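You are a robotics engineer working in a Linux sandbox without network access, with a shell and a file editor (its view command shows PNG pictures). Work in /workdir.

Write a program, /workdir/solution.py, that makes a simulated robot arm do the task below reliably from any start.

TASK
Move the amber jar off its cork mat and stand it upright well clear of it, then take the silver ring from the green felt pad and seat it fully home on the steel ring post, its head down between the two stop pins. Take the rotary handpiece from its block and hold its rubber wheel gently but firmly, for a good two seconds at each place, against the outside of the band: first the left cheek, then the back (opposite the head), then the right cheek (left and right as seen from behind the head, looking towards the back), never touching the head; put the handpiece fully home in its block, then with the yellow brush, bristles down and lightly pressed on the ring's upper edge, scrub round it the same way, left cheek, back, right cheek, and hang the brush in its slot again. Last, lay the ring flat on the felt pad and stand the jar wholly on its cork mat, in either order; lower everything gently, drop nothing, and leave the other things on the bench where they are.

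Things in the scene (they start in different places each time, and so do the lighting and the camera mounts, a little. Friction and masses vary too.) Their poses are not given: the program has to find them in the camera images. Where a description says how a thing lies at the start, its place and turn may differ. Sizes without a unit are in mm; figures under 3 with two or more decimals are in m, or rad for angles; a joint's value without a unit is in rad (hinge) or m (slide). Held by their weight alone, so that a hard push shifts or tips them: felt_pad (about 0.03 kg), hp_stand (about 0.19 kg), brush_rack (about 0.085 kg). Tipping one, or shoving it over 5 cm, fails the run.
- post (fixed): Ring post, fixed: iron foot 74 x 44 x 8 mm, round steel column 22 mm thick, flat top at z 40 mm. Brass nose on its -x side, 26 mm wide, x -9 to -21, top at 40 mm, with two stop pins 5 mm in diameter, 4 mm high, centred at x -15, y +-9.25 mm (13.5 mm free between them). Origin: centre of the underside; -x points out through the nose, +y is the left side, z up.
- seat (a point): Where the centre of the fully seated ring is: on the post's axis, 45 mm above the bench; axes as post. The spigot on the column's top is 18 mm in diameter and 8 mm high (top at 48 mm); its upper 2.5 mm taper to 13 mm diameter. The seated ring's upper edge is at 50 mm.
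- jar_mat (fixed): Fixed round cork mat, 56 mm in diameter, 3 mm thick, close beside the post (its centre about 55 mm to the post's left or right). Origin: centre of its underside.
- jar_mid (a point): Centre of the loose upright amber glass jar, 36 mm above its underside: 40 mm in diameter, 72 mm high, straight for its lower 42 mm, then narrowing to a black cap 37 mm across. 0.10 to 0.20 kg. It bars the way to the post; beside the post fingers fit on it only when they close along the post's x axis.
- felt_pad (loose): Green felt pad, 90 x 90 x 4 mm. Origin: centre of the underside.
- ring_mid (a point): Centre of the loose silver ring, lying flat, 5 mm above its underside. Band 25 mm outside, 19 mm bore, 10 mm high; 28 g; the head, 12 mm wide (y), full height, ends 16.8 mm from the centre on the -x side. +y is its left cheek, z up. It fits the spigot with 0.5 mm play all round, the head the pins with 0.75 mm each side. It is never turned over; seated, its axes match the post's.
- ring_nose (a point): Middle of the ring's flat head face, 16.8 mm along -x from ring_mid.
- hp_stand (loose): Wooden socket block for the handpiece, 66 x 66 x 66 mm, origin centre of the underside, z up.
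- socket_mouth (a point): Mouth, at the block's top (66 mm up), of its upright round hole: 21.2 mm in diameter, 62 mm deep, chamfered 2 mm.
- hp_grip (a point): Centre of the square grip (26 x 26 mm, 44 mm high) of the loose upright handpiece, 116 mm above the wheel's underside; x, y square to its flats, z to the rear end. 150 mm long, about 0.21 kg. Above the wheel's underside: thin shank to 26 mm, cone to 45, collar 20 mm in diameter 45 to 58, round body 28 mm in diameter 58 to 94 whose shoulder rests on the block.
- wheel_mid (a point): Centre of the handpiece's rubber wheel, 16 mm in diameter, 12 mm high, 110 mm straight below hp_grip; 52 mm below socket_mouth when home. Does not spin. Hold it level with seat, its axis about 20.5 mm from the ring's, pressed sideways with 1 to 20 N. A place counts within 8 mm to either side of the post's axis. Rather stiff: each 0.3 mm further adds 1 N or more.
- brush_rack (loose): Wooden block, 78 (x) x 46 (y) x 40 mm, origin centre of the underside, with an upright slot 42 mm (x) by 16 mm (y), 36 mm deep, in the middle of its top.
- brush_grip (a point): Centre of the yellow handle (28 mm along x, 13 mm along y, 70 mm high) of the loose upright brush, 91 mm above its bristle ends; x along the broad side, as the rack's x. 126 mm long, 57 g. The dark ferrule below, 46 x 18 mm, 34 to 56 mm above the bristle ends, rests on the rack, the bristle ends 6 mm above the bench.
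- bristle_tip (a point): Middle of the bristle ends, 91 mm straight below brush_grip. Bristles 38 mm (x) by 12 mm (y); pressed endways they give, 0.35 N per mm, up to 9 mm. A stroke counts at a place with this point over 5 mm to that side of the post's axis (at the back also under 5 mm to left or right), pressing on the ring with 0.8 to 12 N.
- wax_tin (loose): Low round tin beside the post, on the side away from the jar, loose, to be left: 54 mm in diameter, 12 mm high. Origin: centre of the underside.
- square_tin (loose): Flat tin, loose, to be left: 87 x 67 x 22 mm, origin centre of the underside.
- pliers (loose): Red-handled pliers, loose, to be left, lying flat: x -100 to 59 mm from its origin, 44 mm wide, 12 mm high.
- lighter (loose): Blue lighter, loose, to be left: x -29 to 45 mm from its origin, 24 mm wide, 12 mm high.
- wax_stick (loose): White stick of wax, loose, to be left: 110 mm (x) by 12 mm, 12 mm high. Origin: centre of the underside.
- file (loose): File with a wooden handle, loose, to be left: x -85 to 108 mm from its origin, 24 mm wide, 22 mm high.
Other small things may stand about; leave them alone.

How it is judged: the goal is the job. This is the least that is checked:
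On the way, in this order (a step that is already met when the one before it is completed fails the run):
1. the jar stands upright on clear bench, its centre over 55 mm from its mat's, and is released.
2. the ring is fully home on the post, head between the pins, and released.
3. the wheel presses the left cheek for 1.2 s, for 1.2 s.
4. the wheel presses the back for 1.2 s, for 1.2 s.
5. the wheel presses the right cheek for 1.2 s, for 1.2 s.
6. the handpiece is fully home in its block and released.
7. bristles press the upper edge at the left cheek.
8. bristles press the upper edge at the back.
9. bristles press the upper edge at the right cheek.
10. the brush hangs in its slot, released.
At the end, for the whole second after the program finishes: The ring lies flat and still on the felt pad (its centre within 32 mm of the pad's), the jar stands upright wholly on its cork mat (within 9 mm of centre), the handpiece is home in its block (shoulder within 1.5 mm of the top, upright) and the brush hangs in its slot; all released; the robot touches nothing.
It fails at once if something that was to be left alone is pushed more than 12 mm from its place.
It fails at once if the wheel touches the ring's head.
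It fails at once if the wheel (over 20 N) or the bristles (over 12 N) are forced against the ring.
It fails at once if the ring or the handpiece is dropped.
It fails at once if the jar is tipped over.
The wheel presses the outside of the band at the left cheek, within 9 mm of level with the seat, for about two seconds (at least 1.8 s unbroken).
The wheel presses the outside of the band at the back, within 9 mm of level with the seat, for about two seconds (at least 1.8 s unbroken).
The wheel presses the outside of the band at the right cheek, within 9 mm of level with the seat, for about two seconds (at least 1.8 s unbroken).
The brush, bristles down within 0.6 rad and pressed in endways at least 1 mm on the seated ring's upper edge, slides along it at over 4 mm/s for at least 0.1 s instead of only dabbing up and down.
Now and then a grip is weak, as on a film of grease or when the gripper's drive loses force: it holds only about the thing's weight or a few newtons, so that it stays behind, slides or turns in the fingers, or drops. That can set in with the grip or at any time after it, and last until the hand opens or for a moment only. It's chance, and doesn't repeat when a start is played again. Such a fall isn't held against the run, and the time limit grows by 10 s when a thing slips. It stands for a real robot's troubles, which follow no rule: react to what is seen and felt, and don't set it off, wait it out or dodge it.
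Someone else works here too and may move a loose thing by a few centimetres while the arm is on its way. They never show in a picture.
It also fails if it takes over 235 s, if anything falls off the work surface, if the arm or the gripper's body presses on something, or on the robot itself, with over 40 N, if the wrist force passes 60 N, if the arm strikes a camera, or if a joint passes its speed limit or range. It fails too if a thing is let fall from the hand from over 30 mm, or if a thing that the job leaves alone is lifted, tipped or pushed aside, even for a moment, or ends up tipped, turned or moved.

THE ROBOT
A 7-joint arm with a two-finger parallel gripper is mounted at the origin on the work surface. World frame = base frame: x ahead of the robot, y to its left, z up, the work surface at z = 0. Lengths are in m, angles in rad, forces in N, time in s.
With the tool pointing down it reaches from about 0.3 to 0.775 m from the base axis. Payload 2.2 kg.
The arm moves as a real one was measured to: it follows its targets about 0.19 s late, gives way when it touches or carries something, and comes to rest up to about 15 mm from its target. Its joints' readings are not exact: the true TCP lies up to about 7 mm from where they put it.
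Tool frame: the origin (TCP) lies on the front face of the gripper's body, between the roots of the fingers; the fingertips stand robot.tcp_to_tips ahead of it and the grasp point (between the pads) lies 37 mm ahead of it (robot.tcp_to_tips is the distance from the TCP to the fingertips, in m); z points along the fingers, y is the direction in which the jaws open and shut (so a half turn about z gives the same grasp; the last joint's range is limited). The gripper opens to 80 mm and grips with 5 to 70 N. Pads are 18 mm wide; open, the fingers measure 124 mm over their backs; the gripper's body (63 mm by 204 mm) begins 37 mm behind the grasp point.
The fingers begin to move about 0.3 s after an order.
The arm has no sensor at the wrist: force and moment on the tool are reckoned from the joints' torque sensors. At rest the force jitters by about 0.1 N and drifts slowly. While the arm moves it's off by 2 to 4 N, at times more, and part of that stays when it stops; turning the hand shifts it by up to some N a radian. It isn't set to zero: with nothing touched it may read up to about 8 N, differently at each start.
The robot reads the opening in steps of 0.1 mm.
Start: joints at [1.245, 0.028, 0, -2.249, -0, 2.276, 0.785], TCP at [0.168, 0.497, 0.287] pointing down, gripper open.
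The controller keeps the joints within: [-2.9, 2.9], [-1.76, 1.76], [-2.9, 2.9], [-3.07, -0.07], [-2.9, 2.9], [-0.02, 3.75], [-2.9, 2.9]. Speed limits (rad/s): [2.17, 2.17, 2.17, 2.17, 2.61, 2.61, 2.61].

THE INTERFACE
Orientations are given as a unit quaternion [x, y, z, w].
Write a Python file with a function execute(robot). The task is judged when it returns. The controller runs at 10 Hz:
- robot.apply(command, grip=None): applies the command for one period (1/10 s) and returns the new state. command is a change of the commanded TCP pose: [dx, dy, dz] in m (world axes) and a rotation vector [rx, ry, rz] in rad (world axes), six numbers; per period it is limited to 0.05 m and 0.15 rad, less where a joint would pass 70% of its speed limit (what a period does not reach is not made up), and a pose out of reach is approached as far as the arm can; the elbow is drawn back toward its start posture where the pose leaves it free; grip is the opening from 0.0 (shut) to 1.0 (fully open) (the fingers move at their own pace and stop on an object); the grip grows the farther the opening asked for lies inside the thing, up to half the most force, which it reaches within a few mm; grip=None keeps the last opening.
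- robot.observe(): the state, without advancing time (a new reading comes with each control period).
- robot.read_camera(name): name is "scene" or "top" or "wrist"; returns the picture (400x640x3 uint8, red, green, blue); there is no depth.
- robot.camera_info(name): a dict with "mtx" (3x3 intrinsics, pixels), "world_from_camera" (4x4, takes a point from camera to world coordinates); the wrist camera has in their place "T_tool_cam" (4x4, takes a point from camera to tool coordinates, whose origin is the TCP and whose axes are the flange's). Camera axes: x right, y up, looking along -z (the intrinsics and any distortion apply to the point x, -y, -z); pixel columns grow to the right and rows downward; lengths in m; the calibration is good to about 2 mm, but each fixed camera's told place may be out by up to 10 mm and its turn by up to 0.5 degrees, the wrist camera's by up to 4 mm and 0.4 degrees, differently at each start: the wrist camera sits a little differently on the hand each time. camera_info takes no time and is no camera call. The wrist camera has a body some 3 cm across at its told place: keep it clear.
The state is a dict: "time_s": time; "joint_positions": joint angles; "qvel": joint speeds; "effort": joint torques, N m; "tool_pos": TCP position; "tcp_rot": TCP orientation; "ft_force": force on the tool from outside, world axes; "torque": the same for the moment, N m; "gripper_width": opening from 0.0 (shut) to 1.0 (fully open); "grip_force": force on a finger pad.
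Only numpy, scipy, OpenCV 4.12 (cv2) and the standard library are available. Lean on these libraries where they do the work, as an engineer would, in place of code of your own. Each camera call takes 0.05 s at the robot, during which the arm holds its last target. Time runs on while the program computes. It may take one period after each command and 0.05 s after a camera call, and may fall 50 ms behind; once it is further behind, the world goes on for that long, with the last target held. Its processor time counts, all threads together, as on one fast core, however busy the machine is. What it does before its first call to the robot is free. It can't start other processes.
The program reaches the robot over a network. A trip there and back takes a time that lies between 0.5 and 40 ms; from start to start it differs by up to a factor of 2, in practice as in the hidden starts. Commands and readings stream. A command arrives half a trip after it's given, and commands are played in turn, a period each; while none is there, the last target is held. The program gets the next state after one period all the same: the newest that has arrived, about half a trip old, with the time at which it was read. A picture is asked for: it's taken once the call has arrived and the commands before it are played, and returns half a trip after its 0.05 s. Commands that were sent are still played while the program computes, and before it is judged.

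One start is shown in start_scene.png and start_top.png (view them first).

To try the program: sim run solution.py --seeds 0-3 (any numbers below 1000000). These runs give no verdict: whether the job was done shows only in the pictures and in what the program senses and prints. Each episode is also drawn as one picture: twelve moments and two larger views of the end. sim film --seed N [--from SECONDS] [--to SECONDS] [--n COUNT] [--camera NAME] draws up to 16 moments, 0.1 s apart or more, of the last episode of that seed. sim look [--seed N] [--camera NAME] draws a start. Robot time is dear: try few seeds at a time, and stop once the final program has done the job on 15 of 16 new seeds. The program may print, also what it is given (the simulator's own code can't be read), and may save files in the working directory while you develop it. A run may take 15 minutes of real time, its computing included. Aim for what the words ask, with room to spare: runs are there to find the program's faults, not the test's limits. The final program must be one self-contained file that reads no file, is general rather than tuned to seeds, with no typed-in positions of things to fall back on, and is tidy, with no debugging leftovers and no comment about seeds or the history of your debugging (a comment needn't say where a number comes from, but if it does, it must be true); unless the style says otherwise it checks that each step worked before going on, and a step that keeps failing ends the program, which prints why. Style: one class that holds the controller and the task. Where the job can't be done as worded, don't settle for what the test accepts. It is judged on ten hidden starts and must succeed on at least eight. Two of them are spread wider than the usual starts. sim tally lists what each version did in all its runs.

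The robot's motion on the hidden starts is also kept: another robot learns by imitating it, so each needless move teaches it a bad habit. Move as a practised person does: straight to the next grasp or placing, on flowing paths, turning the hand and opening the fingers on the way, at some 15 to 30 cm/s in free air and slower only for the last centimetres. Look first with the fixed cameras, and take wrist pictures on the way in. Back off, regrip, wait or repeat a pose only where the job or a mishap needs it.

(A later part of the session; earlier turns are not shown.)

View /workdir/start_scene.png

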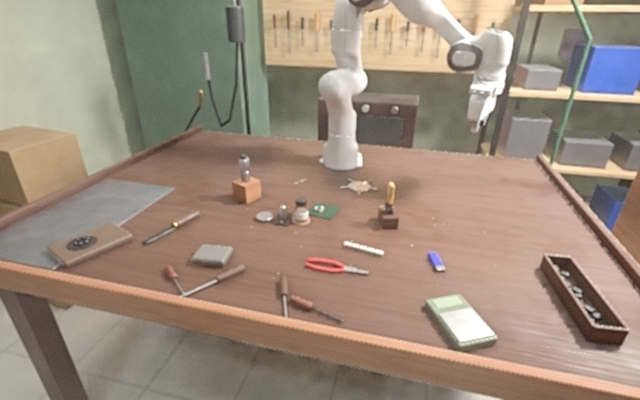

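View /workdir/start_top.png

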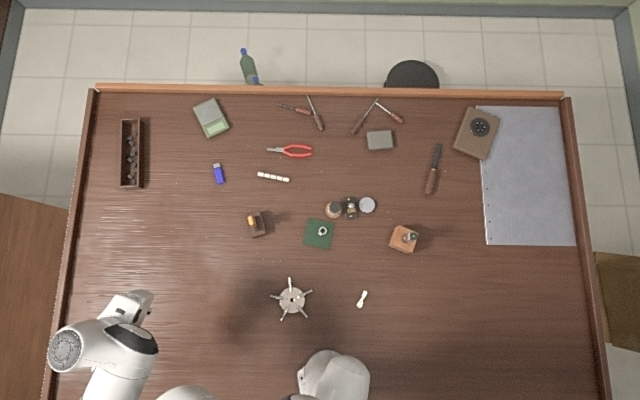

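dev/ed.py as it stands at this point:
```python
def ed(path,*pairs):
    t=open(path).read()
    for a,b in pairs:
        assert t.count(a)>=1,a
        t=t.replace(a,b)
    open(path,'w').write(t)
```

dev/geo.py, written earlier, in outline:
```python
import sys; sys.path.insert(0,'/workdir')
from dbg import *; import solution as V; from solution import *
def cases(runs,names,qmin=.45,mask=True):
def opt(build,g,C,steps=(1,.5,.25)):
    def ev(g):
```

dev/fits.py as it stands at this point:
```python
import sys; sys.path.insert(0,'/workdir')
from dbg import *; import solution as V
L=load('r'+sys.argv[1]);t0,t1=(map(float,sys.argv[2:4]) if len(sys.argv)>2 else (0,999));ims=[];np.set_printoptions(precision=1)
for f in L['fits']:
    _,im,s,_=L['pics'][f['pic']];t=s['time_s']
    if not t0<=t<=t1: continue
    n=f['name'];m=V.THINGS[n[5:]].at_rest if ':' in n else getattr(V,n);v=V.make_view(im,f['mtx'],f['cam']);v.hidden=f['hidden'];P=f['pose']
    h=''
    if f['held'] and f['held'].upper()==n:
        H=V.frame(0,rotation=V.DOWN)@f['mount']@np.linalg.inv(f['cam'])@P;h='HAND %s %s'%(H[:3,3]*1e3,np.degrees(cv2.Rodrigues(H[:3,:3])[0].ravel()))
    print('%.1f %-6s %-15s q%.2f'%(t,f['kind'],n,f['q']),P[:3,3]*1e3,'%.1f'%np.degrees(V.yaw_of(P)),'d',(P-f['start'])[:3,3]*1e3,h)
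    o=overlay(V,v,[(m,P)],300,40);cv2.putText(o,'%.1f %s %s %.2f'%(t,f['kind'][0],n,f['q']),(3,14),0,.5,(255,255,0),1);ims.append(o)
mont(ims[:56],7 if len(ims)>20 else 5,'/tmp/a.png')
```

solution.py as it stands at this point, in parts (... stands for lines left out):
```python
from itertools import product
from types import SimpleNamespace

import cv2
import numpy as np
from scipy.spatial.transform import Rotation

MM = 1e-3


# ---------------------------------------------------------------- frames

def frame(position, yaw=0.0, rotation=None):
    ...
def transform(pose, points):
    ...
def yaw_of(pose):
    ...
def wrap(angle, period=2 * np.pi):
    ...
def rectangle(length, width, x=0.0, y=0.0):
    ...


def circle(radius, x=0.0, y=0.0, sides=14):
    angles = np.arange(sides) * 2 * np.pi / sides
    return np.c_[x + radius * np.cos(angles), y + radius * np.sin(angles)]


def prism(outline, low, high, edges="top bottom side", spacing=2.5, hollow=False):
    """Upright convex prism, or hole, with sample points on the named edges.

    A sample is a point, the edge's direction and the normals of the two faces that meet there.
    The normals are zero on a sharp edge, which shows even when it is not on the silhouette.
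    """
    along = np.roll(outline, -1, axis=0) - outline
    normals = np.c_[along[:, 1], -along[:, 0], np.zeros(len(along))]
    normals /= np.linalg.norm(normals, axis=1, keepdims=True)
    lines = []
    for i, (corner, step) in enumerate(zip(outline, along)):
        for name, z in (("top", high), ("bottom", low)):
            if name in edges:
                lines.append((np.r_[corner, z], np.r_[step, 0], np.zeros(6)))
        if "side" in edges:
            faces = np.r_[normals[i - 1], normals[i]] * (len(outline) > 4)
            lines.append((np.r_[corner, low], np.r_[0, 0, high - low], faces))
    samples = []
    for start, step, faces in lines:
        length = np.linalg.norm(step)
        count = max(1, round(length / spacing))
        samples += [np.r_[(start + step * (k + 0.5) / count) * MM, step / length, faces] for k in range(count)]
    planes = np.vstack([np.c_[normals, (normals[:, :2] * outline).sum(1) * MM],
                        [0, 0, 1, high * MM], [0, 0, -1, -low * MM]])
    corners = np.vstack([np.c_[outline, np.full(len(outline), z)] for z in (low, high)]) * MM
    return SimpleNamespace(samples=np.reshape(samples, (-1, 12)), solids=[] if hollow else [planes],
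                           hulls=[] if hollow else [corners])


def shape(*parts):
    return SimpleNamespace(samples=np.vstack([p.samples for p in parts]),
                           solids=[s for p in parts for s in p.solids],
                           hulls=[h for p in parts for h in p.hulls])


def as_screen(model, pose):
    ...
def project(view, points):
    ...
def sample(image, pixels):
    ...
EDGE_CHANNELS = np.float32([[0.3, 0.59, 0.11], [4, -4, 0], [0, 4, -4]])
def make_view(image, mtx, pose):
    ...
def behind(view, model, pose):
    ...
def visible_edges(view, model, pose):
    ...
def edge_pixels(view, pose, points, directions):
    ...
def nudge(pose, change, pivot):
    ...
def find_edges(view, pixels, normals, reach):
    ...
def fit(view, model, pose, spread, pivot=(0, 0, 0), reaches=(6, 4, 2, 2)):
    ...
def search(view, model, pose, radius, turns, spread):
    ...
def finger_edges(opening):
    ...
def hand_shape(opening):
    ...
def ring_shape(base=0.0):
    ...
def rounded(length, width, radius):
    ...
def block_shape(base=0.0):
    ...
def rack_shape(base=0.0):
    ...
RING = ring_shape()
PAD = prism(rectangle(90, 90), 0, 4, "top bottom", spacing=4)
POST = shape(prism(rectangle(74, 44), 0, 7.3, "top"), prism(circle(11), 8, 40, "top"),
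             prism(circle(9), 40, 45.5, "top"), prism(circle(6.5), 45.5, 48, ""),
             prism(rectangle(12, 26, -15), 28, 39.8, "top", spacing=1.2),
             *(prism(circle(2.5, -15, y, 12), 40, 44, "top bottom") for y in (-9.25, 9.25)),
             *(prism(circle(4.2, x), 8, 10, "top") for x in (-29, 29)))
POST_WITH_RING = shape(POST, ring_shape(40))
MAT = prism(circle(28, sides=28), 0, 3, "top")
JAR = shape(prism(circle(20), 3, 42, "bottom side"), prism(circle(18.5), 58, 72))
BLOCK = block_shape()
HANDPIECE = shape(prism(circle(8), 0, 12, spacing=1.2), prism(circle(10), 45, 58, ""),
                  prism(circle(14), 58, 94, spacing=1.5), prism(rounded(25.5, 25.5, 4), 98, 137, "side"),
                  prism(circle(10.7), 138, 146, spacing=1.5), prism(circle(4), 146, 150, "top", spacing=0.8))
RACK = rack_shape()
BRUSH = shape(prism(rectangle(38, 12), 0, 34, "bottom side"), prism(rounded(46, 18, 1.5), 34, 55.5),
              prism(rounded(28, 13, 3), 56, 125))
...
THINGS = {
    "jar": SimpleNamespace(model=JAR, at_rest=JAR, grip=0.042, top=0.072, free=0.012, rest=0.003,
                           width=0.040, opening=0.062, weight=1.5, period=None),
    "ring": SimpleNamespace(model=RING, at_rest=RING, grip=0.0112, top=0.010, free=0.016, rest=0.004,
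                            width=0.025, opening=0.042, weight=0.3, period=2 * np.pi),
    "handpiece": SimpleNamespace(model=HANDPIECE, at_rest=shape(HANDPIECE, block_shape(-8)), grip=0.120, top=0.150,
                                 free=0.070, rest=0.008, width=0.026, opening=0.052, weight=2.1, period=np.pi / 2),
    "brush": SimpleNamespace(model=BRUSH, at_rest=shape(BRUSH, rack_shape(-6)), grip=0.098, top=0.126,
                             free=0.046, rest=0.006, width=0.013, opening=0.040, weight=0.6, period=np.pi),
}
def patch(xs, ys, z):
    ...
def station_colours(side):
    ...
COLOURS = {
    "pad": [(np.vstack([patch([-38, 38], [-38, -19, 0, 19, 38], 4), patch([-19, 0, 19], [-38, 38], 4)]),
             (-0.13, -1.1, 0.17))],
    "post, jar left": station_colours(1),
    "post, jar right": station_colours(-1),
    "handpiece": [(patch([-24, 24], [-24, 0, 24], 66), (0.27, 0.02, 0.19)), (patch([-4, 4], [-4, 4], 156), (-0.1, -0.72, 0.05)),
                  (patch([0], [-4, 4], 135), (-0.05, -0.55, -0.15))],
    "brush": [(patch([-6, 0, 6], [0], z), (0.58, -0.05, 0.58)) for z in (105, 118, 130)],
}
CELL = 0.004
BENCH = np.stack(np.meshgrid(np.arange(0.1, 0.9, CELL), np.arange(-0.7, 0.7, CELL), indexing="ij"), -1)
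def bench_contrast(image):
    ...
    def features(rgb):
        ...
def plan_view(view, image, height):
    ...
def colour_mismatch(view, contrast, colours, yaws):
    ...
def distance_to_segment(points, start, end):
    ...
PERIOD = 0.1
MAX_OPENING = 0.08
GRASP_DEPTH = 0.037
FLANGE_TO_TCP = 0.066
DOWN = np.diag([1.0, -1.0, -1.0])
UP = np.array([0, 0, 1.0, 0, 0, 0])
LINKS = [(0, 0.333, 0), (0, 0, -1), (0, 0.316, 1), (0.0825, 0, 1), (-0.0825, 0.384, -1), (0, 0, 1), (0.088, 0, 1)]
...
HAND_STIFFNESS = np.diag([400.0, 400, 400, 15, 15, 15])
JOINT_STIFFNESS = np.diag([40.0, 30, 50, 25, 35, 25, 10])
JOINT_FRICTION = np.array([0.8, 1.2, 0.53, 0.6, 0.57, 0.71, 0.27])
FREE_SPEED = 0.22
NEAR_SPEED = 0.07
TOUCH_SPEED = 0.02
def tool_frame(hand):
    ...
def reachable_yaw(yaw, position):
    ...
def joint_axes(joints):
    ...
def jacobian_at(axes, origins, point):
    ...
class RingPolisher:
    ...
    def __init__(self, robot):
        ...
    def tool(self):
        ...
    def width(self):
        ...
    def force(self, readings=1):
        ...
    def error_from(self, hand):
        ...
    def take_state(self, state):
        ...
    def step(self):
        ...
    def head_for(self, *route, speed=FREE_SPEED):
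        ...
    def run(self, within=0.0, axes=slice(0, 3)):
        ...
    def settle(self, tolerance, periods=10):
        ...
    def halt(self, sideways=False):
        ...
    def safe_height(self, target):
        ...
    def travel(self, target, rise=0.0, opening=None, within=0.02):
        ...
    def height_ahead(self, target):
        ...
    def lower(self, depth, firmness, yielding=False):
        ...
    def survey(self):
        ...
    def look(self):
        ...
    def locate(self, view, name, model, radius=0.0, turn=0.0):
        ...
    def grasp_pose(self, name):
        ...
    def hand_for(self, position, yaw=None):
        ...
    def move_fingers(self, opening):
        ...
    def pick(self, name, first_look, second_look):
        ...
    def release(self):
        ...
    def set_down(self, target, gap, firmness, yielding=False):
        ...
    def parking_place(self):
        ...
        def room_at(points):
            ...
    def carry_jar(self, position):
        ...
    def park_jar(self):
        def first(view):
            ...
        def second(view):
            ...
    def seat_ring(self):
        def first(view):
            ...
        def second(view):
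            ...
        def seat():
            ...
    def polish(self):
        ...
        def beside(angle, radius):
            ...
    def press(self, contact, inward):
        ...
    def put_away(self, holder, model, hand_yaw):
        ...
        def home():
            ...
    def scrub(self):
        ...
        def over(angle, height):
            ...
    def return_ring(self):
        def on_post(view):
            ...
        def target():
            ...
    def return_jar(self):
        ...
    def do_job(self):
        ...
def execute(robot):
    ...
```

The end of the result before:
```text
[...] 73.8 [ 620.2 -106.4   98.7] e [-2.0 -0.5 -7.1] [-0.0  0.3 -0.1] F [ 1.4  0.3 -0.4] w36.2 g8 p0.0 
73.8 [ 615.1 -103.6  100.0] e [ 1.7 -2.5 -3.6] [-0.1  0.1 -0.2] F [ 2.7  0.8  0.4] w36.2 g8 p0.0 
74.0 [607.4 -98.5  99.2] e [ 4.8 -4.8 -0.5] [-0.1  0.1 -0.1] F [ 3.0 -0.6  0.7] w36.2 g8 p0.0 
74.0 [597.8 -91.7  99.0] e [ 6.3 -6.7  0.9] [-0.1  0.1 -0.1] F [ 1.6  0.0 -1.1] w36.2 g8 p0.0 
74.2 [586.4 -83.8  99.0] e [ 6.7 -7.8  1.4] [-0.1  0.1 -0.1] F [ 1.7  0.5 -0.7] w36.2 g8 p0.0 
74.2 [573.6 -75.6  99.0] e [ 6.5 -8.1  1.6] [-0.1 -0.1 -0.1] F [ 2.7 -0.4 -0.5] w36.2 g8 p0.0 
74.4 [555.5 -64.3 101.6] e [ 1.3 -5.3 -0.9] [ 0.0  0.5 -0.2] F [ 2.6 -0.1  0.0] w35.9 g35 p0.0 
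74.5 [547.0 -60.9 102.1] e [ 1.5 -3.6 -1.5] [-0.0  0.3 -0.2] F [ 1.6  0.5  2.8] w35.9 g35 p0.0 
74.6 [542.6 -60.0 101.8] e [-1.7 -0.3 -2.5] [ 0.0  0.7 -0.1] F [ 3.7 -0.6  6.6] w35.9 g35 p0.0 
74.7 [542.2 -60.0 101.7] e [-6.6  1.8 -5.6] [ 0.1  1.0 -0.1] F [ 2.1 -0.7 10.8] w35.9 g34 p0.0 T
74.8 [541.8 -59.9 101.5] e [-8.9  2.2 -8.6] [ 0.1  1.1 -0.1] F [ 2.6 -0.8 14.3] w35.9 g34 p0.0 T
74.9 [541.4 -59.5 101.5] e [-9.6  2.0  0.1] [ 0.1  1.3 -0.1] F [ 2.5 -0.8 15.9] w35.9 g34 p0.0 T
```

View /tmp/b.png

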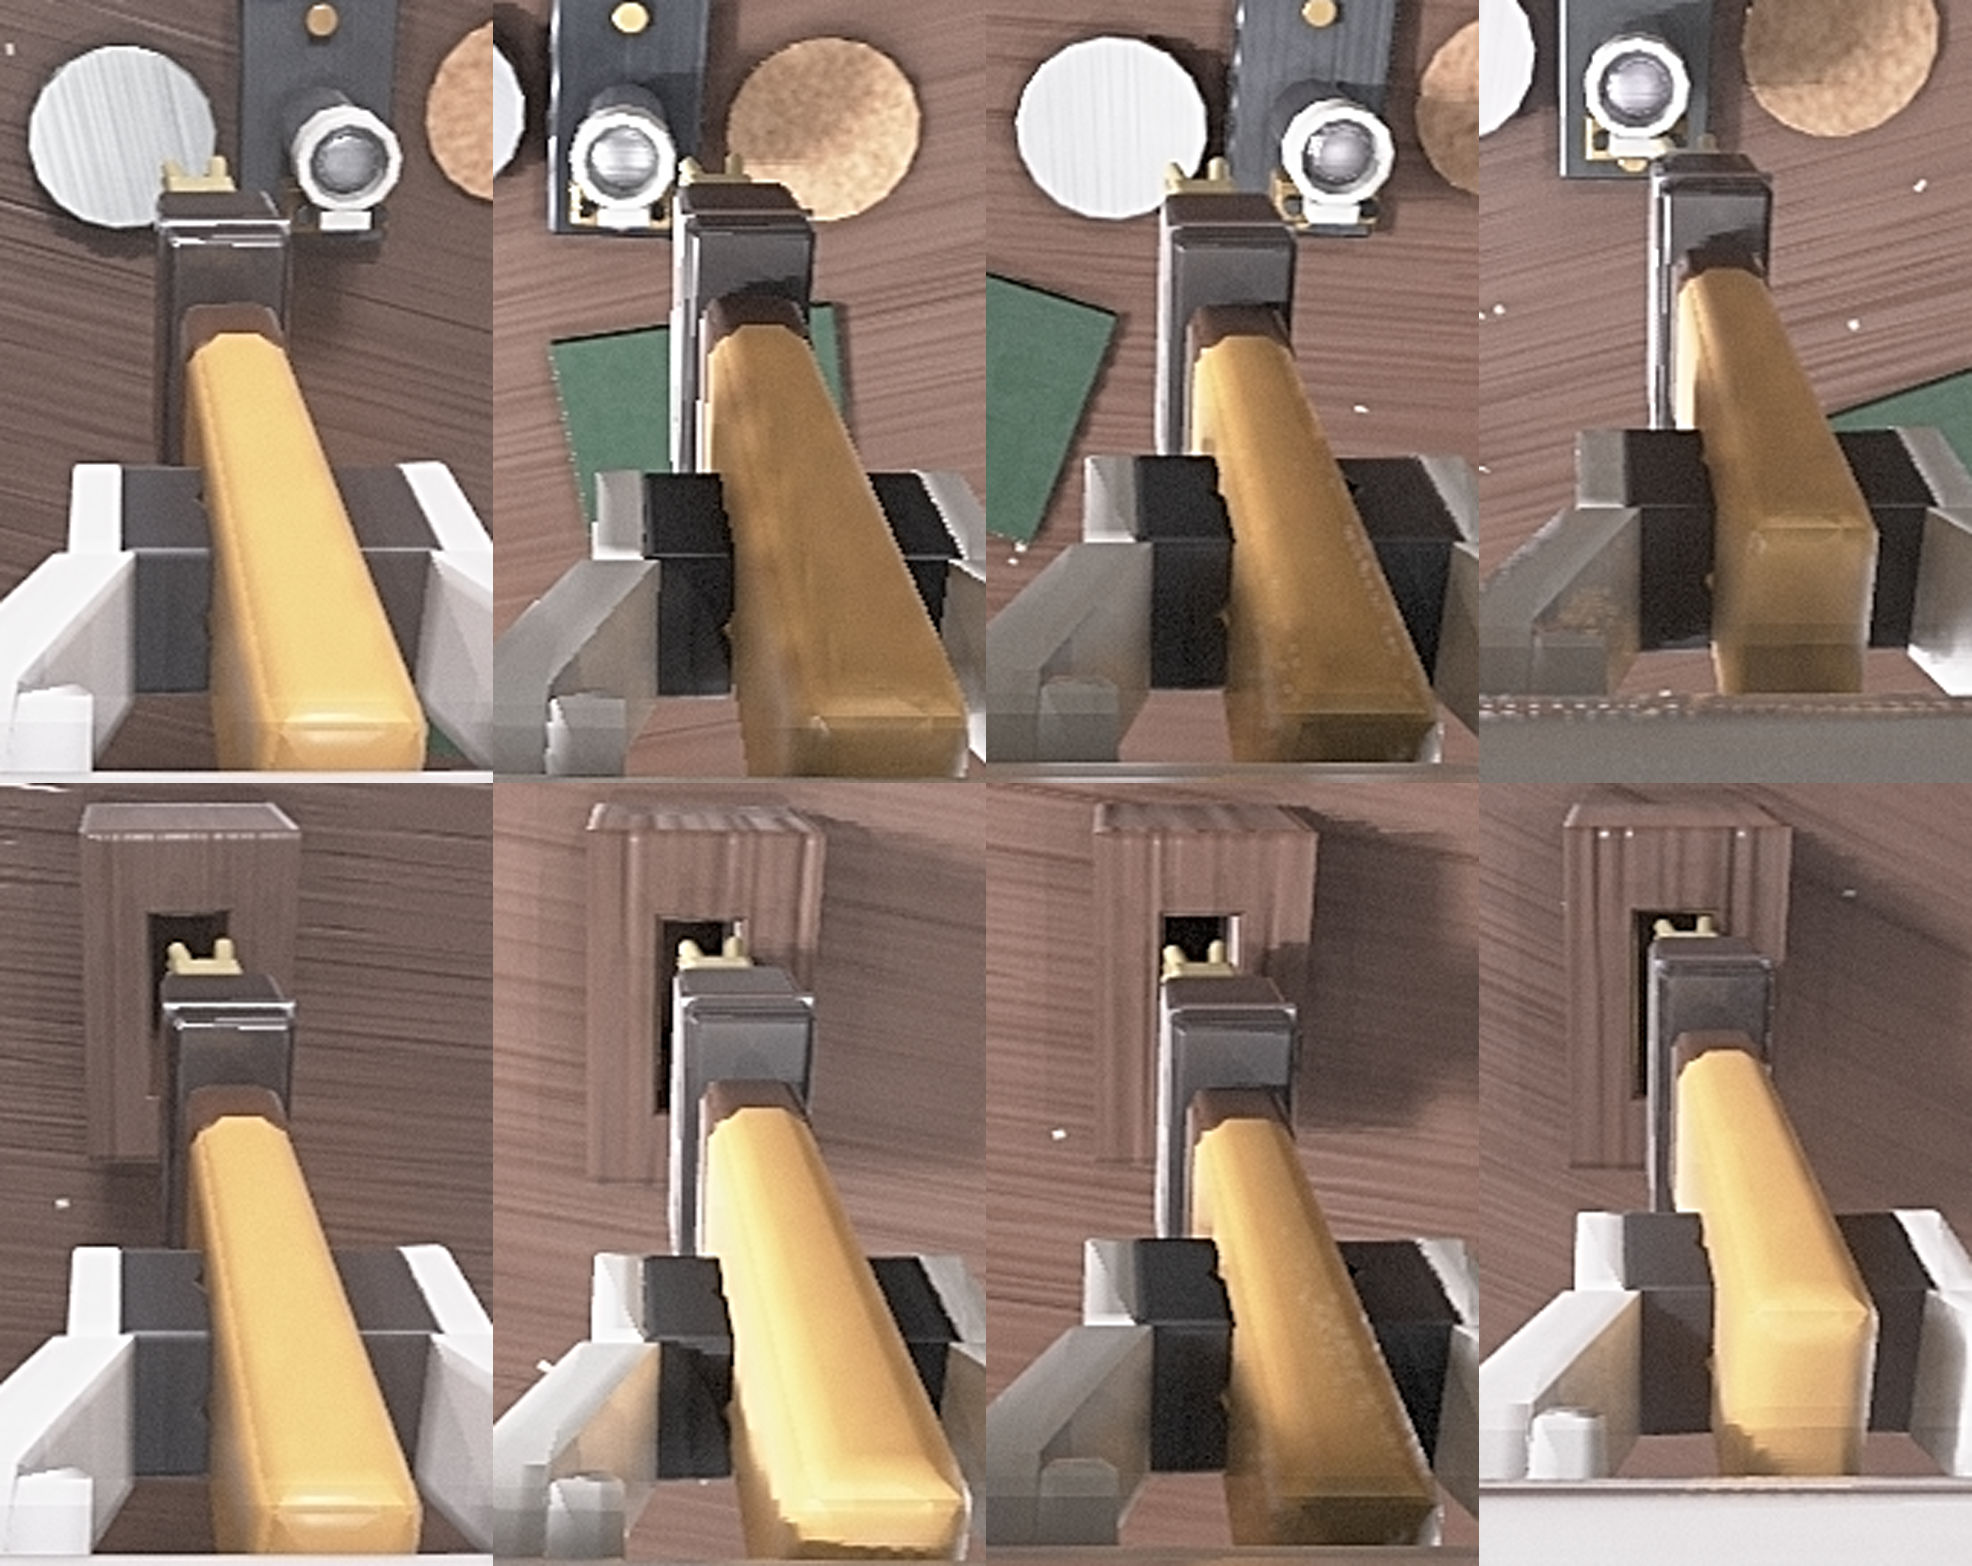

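```bash
cd /workdir/dev; python3 - <<'E'
from ed import ed
t=open('vis.py').read()
a=t.index("def prism(");b=t.index("def shape(")
t=t[:a]+'''def edge_samples(lines, spacing):
    """Points along (start, step, faces) lines, each with the line's direction and its two faces' normals.

    The normals are zero on a sharp edge, which shows even when it is not on the silhouette.
    """
    samples = []
    for start, step, faces in lines:
        length = np.linalg.norm(step)
        count = max(1, round(length / spacing))
        samples += [np.r_[(start + step * (k + 0.5) / count) * MM, step / length, faces] for k in range(count)]
    return np.reshape(samples, (-1, 12))


def prism(outline, low, high, edges="top bottom side", spacing=2.5, hollow=False):
    """Upright convex prism, or hole, with sample points on the named edges."""
    along = np.roll(outline, -1, axis=0) - outline
    normals = np.c_[along[:, 1], -along[:, 0], np.zeros(len(along))]
    normals /= np.linalg.norm(normals, axis=1, keepdims=True)
    lines = []
    for i, (corner, step) in enumerate(zip(outline, along)):
        for name, z in (("top", high), ("bottom", low)):
            if name in edges:
                lines.append((np.r_[corner, z], np.r_[step, 0], np.zeros(6)))
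        if "side" in edges:
            faces = np.r_[normals[i - 1], normals[i]] * (len(outline) > 4)
            lines.append((np.r_[corner, low], np.r_[0, 0, high - low], faces))
    planes = np.vstack([np.c_[normals, (normals[:, :2] * outline).sum(1) * MM],
                        [0, 0, 1, high * MM], [0, 0, -1, -low * MM]])
    corners = np.vstack([np.c_[outline, np.full(len(outline), z)] for z in (low, high)]) * MM
    return SimpleNamespace(samples=edge_samples(lines, spacing), solids=[] if hollow else [planes],
                           hulls=[] if hollow else [corners])


def bevelled_box(length, width, low, high, bevel, spacing=2.0):
    """Box with bevelled edges, of which the silhouette shows, and the upper ends of its four sides."""
    half = np.array([length, width, high - low]) / 2
    corners = np.array([(half - bevel + bevel * axis) * signs for signs in product((-1, 1), repeat=3)
                        for axis in np.eye(3)]) + (0, 0, (low + high) / 2)
    hull, lines = ConvexHull(corners), []
    for face, neighbours in enumerate(hull.neighbors):
        for k, other in enumerate(neighbours):
            normals = hull.equations[[face, other], :3]
            if face < other and normals[0] @ normals[1] < 0.999:
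                start, end = corners[np.delete(hull.simplices[face], k)]
                sharp = np.allclose([start[2], end[2]], high - bevel)
                lines.append((start, end - start, normals.ravel() * (not sharp)))
    planes = np.unique(hull.equations.round(6), axis=0) * [1, 1, 1, -MM]
    return SimpleNamespace(samples=edge_samples(lines, spacing), solids=[planes], hulls=[corners * MM])


'''+t[b:]
t=t.replace("from scipy.spatial.transform","from scipy.spatial import ConvexHull\nfrom scipy.spatial.transform")
open('vis.py','w').write(t)
E
cat > build.sh <<'E'
cd /workdir/dev; (cat vis.py; for f in models.py task.py; do echo; sed '1,/#CUT/d' $f; done) > ../solution.py
E
sh build.sh
cat > g3.py <<'E'
from geo import *
from multiprocessing import Pool
def models(g):
    B=shape(prism(rectangle(g[8],g[9]),g[10],34,'bottom',1.2),bevelled_box(46,18+g[11],34,56,g[0],1.5),bevelled_box(28,13+g[12],56,126,g[1]))
    H=shape(prism(circle(8),0,12,spacing=1.2),prism(circle(14),58,94,spacing=2),bevelled_box(26,26,94,138,g[2],1.5),prism(circle(g[3]),138,146,spacing=1.5),prism(circle(4),146,150,'top',1))
    K=lambda b:shape(bevelled_box(66,66,b,b+66,g[4],4),prism(circle(g[5]),b+4,b+64,'top',hollow=True))
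    Rk=lambda b:shape(bevelled_box(78,46,b,b+40,g[6],4),prism(rectangle(42+g[7],16+g[7]),b+4,b+40,'top',1.5,hollow=True))
    return {'BRUSH':B,'HANDPIECE':H,'BLOCK':K(0),'RACK':Rk(0),'rest:brush':shape(B,Rk(-6))}
g=np.array([1.5,2.2,2.5,11,1,10.6,1,0,38,12,9,0,0.])
C=cases(range(5),models(g).keys(),.4)
def one(M,v,f,P,r=(4,3,2,2)):
    m=M[f['name']]
    if f['name'] in('BRUSH','HANDPIECE'):
        T=f['cam']@np.linalg.inv(f['mount']);m=shape(m,as_screen(hand_shape(.013 if f['name']=='BRUSH' else .026),np.linalg.inv(P)@T))
        return fit(v,m,P,[.005,.001,.005,.01,.04,.05],(0,0,.1),r)
    return fit(v,m,P,[.005,.005,.005,.002,.002,.1],(0,0,0),r)
M=models(g)
for v,f in C:
    sight=f['cam'][:3,3]-transform(f['pose'],(0,0,.05));sight/=sight[2]
    f['pose']=max((one(M,v,f,frame(sight*dz*MM)@nudge(f['pose'],np.r_[dx*MM,0,0,0,a,0],np.r_[0,0,.1]),(6,4,2,2)) for dz in range(-12,10,3) for dx in (-2,0,2) for a in ((-.07,-.03,0,.03,.07) if f['name'] in('BRUSH','HANDPIECE') else (0,))),key=lambda r:r[1])[0]
dep=[('BRUSH','rest:brush')]*2+[('HANDPIECE',)]*2+[('BLOCK',)]*2+[('RACK',)]*2+[('BRUSH',)]*5
def ev(g,n): M=models(g);return np.mean([one(M,v,f,f['pose'])[1] for v,f in C if f['name'] in n])
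for st in (.5,.25,.125):
    for i in range(len(g)):
        b=ev(g,dep[i])
        for sg in (1,-1):
            while 1:
                h=g.copy();h[i]+=sg*st
                if i in(0,4,6) and h[i]<.1: break
                s=ev(h,dep[i])
                if s<b+1e-3: break
                b,g=s,h
    M=models(g)
    for v,f in C: f['pose'],f['q']=one(M,v,f,f['pose'])
    print(g)
ims={}
for v,f in C:
    p=f['pose'];H=frame(0,rotation=DOWN)@f['mount']@np.linalg.inv(f['cam'])@p
    print(f['name'],round(f['q'],2),*(((H[:3,3]*1e3).round(1),np.degrees(cv2.Rodrigues(H[:3,:3])[0].ravel()).round(1)) if f['name'] in('BRUSH','HANDPIECE') else [(p[:3,3]*1e3).round(1)]));ims.setdefault(f['name'],[]).append(overlay(V,v,[(M[f['name']],p)],640))
mont([ims['BRUSH'][0],ims['BRUSH'][-1],ims['rest:brush'][3],ims['RACK'][2],ims['HANDPIECE'][10],ims['HANDPIECE'][17]],3,'/tmp/a.png')
for r in range(5):
    S=load('r%d'%r)['steps'];print(r,[(b[5],(b[0]['tool_pos']*1e3).round(1)) for a,b in zip(S,S[1:]) if b[5] in('brush','handpiece') and not a[5]])
E
OMP_NUM_THREADS=1 OPENBLAS_NUM_THREADS=1 python3 g3.py
```

View /tmp/a.png

```text
[ 1.5  2.2  2.5 11.   0.5 10.6  1.   0.  38.  12.   9.   0.   0. ]
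[ 1.25  1.95  2.5  11.    0.25 10.6   1.    0.25 38.   12.    9.    0.   -0.25]
[ 1.25   1.95   2.5   11.     0.125 10.6    1.     0.25  38.    12.     8.875  0.    -0.25 ]
HANDPIECE 0.72 [   0.3    1.4 -155.1] [ 0.5 -1.  -0.1]
HANDPIECE 0.68 [   0.1    1.2 -155.3] [ 0.3 -1.  -1.8]
HANDPIECE 0.71 [   2.     1.5 -152.8] [ 0.2 -1.1  6.6]
HANDPIECE 0.67 [   0.2    1.7 -155.5] [ 0.6 -1.1 -0.1]
HANDPIECE 0.56 [  -3.5   -0.8 -171.6] [-1.  -0.5  0.9]
HANDPIECE 0.68 [  -0.1    1.4 -156. ] [0.3 0.  6.9]
HANDPIECE 0.62 [  -0.7    0.4 -155.9] [-0.2  0.4  7.9]
HANDPIECE 0.57 [  -3.3    0.  -165.8] [-0.5  1.1 -0.5]
BLOCK 0.75 [468.4 366.5   5.4]
HANDPIECE 0.57 [  -1.5    0.6 -161.1] [-0.1  0.4 -1.4]
BLOCK 0.81 [468.7 365.8   6.2]
HANDPIECE 0.67 [  -0.7    0.7 -153.7] [ 0.  -0.1 -6.4]
HANDPIECE 0.64 [  -0.5    0.7 -152.6] [-0.1  0.2 -4.6]
HANDPIECE 0.65 [   0.4    2.8 -153.5] [ 1.  -0.5 -6.3]
HANDPIECE 0.61 [  -1.5    0.6 -156.5] [ 0.5 -0.7 -8.4]
HANDPIECE 0.46 [  -1.     0.9 -159.4] [0.4 0.4 6.1]
HANDPIECE 0.47 [   8.8    2.3 -155.7] [ 1. -5.  3.]
HANDPIECE 0.53 [  14.    -0.1 -152.7] [-0.6 -7.3  2.8]
HANDPIECE 0.5 [  13.6    0.4 -151.8] [-0.5 -6.8  4.5]
BLOCK 0.8 [ 537.7 -267.2    5.2]
HANDPIECE 0.68 [  18.     1.1 -153.3] [ 0.  -9.4  4.5]
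BLOCK 0.85 [ 536.6 -266.6    5.4]
rest:brush 0.52 [503.2 266.5   8.6]
rest:brush 0.56 [500.2 267.9   5.1]
BRUSH 0.64 [  -0.9    0.1 -130.7] [-0.5  2.3  1.7]
BRUSH 0.64 [  -3.    -2.4 -138.1] [-1.5  2.   0.5]
BRUSH 0.64 [   2.3   -0.9 -129.5] [-0.5 -1.5  1.1]
BRUSH 0.62 [   2.6   -0.7 -128.7] [-0.4 -1.5  0.5]
RACK 0.73 [504.4 267.5   6.5]
BRUSH 0.63 [   2.8   -0.4 -131.9] [ 0.3 -2.9  1. ]
RACK 0.68 [505.  268.3   7.9]
HANDPIECE 0.73 [  -1.9    0.3 -158.6] [-0.1 -1.4  6.7]
HANDPIECE 0.65 [  -1.8    0.4 -158.4] [-0.1 -1.4  6.5]
HANDPIECE 0.7 [  -1.2    1.1 -158.4] [ 0.2 -1.7  6.8]
HANDPIECE 0.71 [  -1.7    0.8 -158.3] [ 0.1 -1.4  6.9]
HANDPIECE 0.63 [   9.9   -0.1 -158.4] [-0.5 -6.7  5.4]
HANDPIECE 0.56 [  11.6   -0.9 -157. ] [-1.1 -6.7  1.7]
HANDPIECE 0.55 [  12.5   -1.9 -157.1] [-1.6 -7.1  1.5]
HANDPIECE 0.54 [  11.7   -1.2 -157. ] [-1.3 -6.8  3.5]
BLOCK 0.74 [588.8 360.5   4.5]
HANDPIECE 0.53 [  11.6   -1.4 -156.6] [-1.5 -6.5  1.2]
BLOCK 0.75 [590.  362.1   7.1]
rest:brush 0.65 [ 510.1 -283.4    0.7]
rest:brush 0.57 [ 507.4 -280.    -0.6]
BRUSH 0.82 [   5.9   -0.  -124.9] [-0.  -1.   0.2]
BRUSH 0.82 [   5.6    0.1 -125.8] [ 0.3 -1.3  0.2]
BRUSH 0.78 [   5.3   -0.2 -125.7] [ 0.  -0.8 -0.1]
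BRUSH 0.77 [   6.     0.1 -124.6] [-0.1 -0.8  0.1]
RACK 0.79 [ 513.5 -280.9    4.2]
BRUSH 0.78 [   5.8    0.4 -126.3] [ 0.5 -1.7  0.1]
RACK 0.69 [ 513.1 -278.3    5.6]
HANDPIECE 0.66 [  -0.6    2.3 -157. ] [ 1.3 -0.9 -4.3]
HANDPIECE 0.67 [  -0.6    2.  -153.7] [0.8 0.2 4.9]
HANDPIECE 0.68 [   1.5    4.7 -155.9] [ 2.3 -1.6 -3.7]
HANDPIECE 0.66 [  -0.1    2.6 -153.3] [1.1 0.1 6.6]
HANDPIECE 0.63 [  11.1    1.2 -154. ] [ 0.1 -5.3  4. ]
HANDPIECE 0.69 [  14.3    0.6 -153.7] [-0.2 -7.1  5.4]
HANDPIECE 0.65 [  14.8    0.2 -153.9] [-0.3 -7.3  4.9]
HANDPIECE 0.69 [  14.2    0.3 -153.6] [-0.3 -6.9  6.5]
BLOCK 0.81 [ 400.7 -239.5    4.2]
HANDPIECE 0.7 [  14.2    0.5 -154.1] [-0.2 -7.   4.2]
BLOCK 0.83 [ 400.3 -238.4    5. ]
rest:brush 0.62 [480.  268.    6.4]
rest:brush 0.59 [481.3 268.8   9.3]
BRUSH 0.79 [   0.6    1.  -131. ] [ 0.8 -2.5 -0.2]
BRUSH 0.77 [   1.6    1.4 -129.5] [ 1.2 -3.5  0. ]
BRUSH 0.77 [   0.9    1.2 -131.5] [ 1.1 -3.2 -0.2]
BRUSH 0.78 [   2.1    1.3 -131.8] [ 1.3 -4.8  0. ]
RACK 0.76 [481.7 268.2   6.7]
BRUSH 0.74 [   1.6    1.2 -131.1] [ 1.2 -3.9 -0.1]
RACK 0.63 [482.2 268.2   7.4]
HANDPIECE 0.66 [  -2.6    0.4 -164.4] [ 0.7 -1.8  2. ]
HANDPIECE 0.66 [  -1.3    1.3 -159.9] [ 0.4 -1.1  4.3]
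HANDPIECE 0.67 [  -1.     2.2 -160.2] [ 0.8 -1.2  3.3]
HANDPIECE 0.64 [  -0.9    1.4 -158.8] [ 0.4 -0.9  7.2]
HANDPIECE 0.64 [   2.4   -0.  -159.1] [-0.4 -2.4  4.6]
HANDPIECE 0.67 [   1.1    1.  -160.6] [ 0.3 -2.2  2. ]
HANDPIECE 0.67 [   1.9    0.2 -158.3] [-0.3 -2.   5.9]
HANDPIECE 0.63 [   0.5    0.3 -162.3] [ 0.1 -2.4 -3.4]
BLOCK 0.78 [576.  237.1   3.3]
HANDPIECE 0.67 [   0.8    0.7 -161.8] [ 0.3 -2.5  0.3]
BLOCK 0.77 [577.4 237.3   5.4]
rest:brush 0.67 [ 347.9 -352.8   -3.3]
rest:brush 0.66 [ 350.6 -345.1    4.7]
BRUSH 0.75 [  -2.4   -0.2 -141.3] [0.1 1.4 0.1]
BRUSH 0.73 [  -0.2   -0.  -141.3] [ 0.3 -0.1  0.2]
BRUSH 0.72 [  -1.5    0.6 -138.9] [0.9 0.1 0.4]
BRUSH 0.73 [   2.8    0.9 -140.5] [ 1.2 -2.5  0.5]
RACK 0.67 [ 350.  -352.2  -12.1]
BRUSH 0.7 [  -2.2    0.7 -143. ] [ 1.3 -1.2  0.6]
RACK 0.55 [ 350.9 -346.5   -1.8]
0 [('handpiece', array([466.7, 365.8, 169.2]))]
1 [('handpiece', array([ 537.6, -265.3,  168.5])), ('brush', array([499.9, 267.1, 137.9]))]
2 [('handpiece', array([590. , 362.3, 173.8])), ('brush', array([ 508.2, -279.7,  134.8]))]
3 [('handpiece', array([ 400.6, -237.8,  168.6])), ('brush', array([480.5, 267.7, 140.3]))]
4 [('handpiece', array([577.8, 238.2, 174. ])), ('brush', array([ 350.1, -344.3,  136.9]))]
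```

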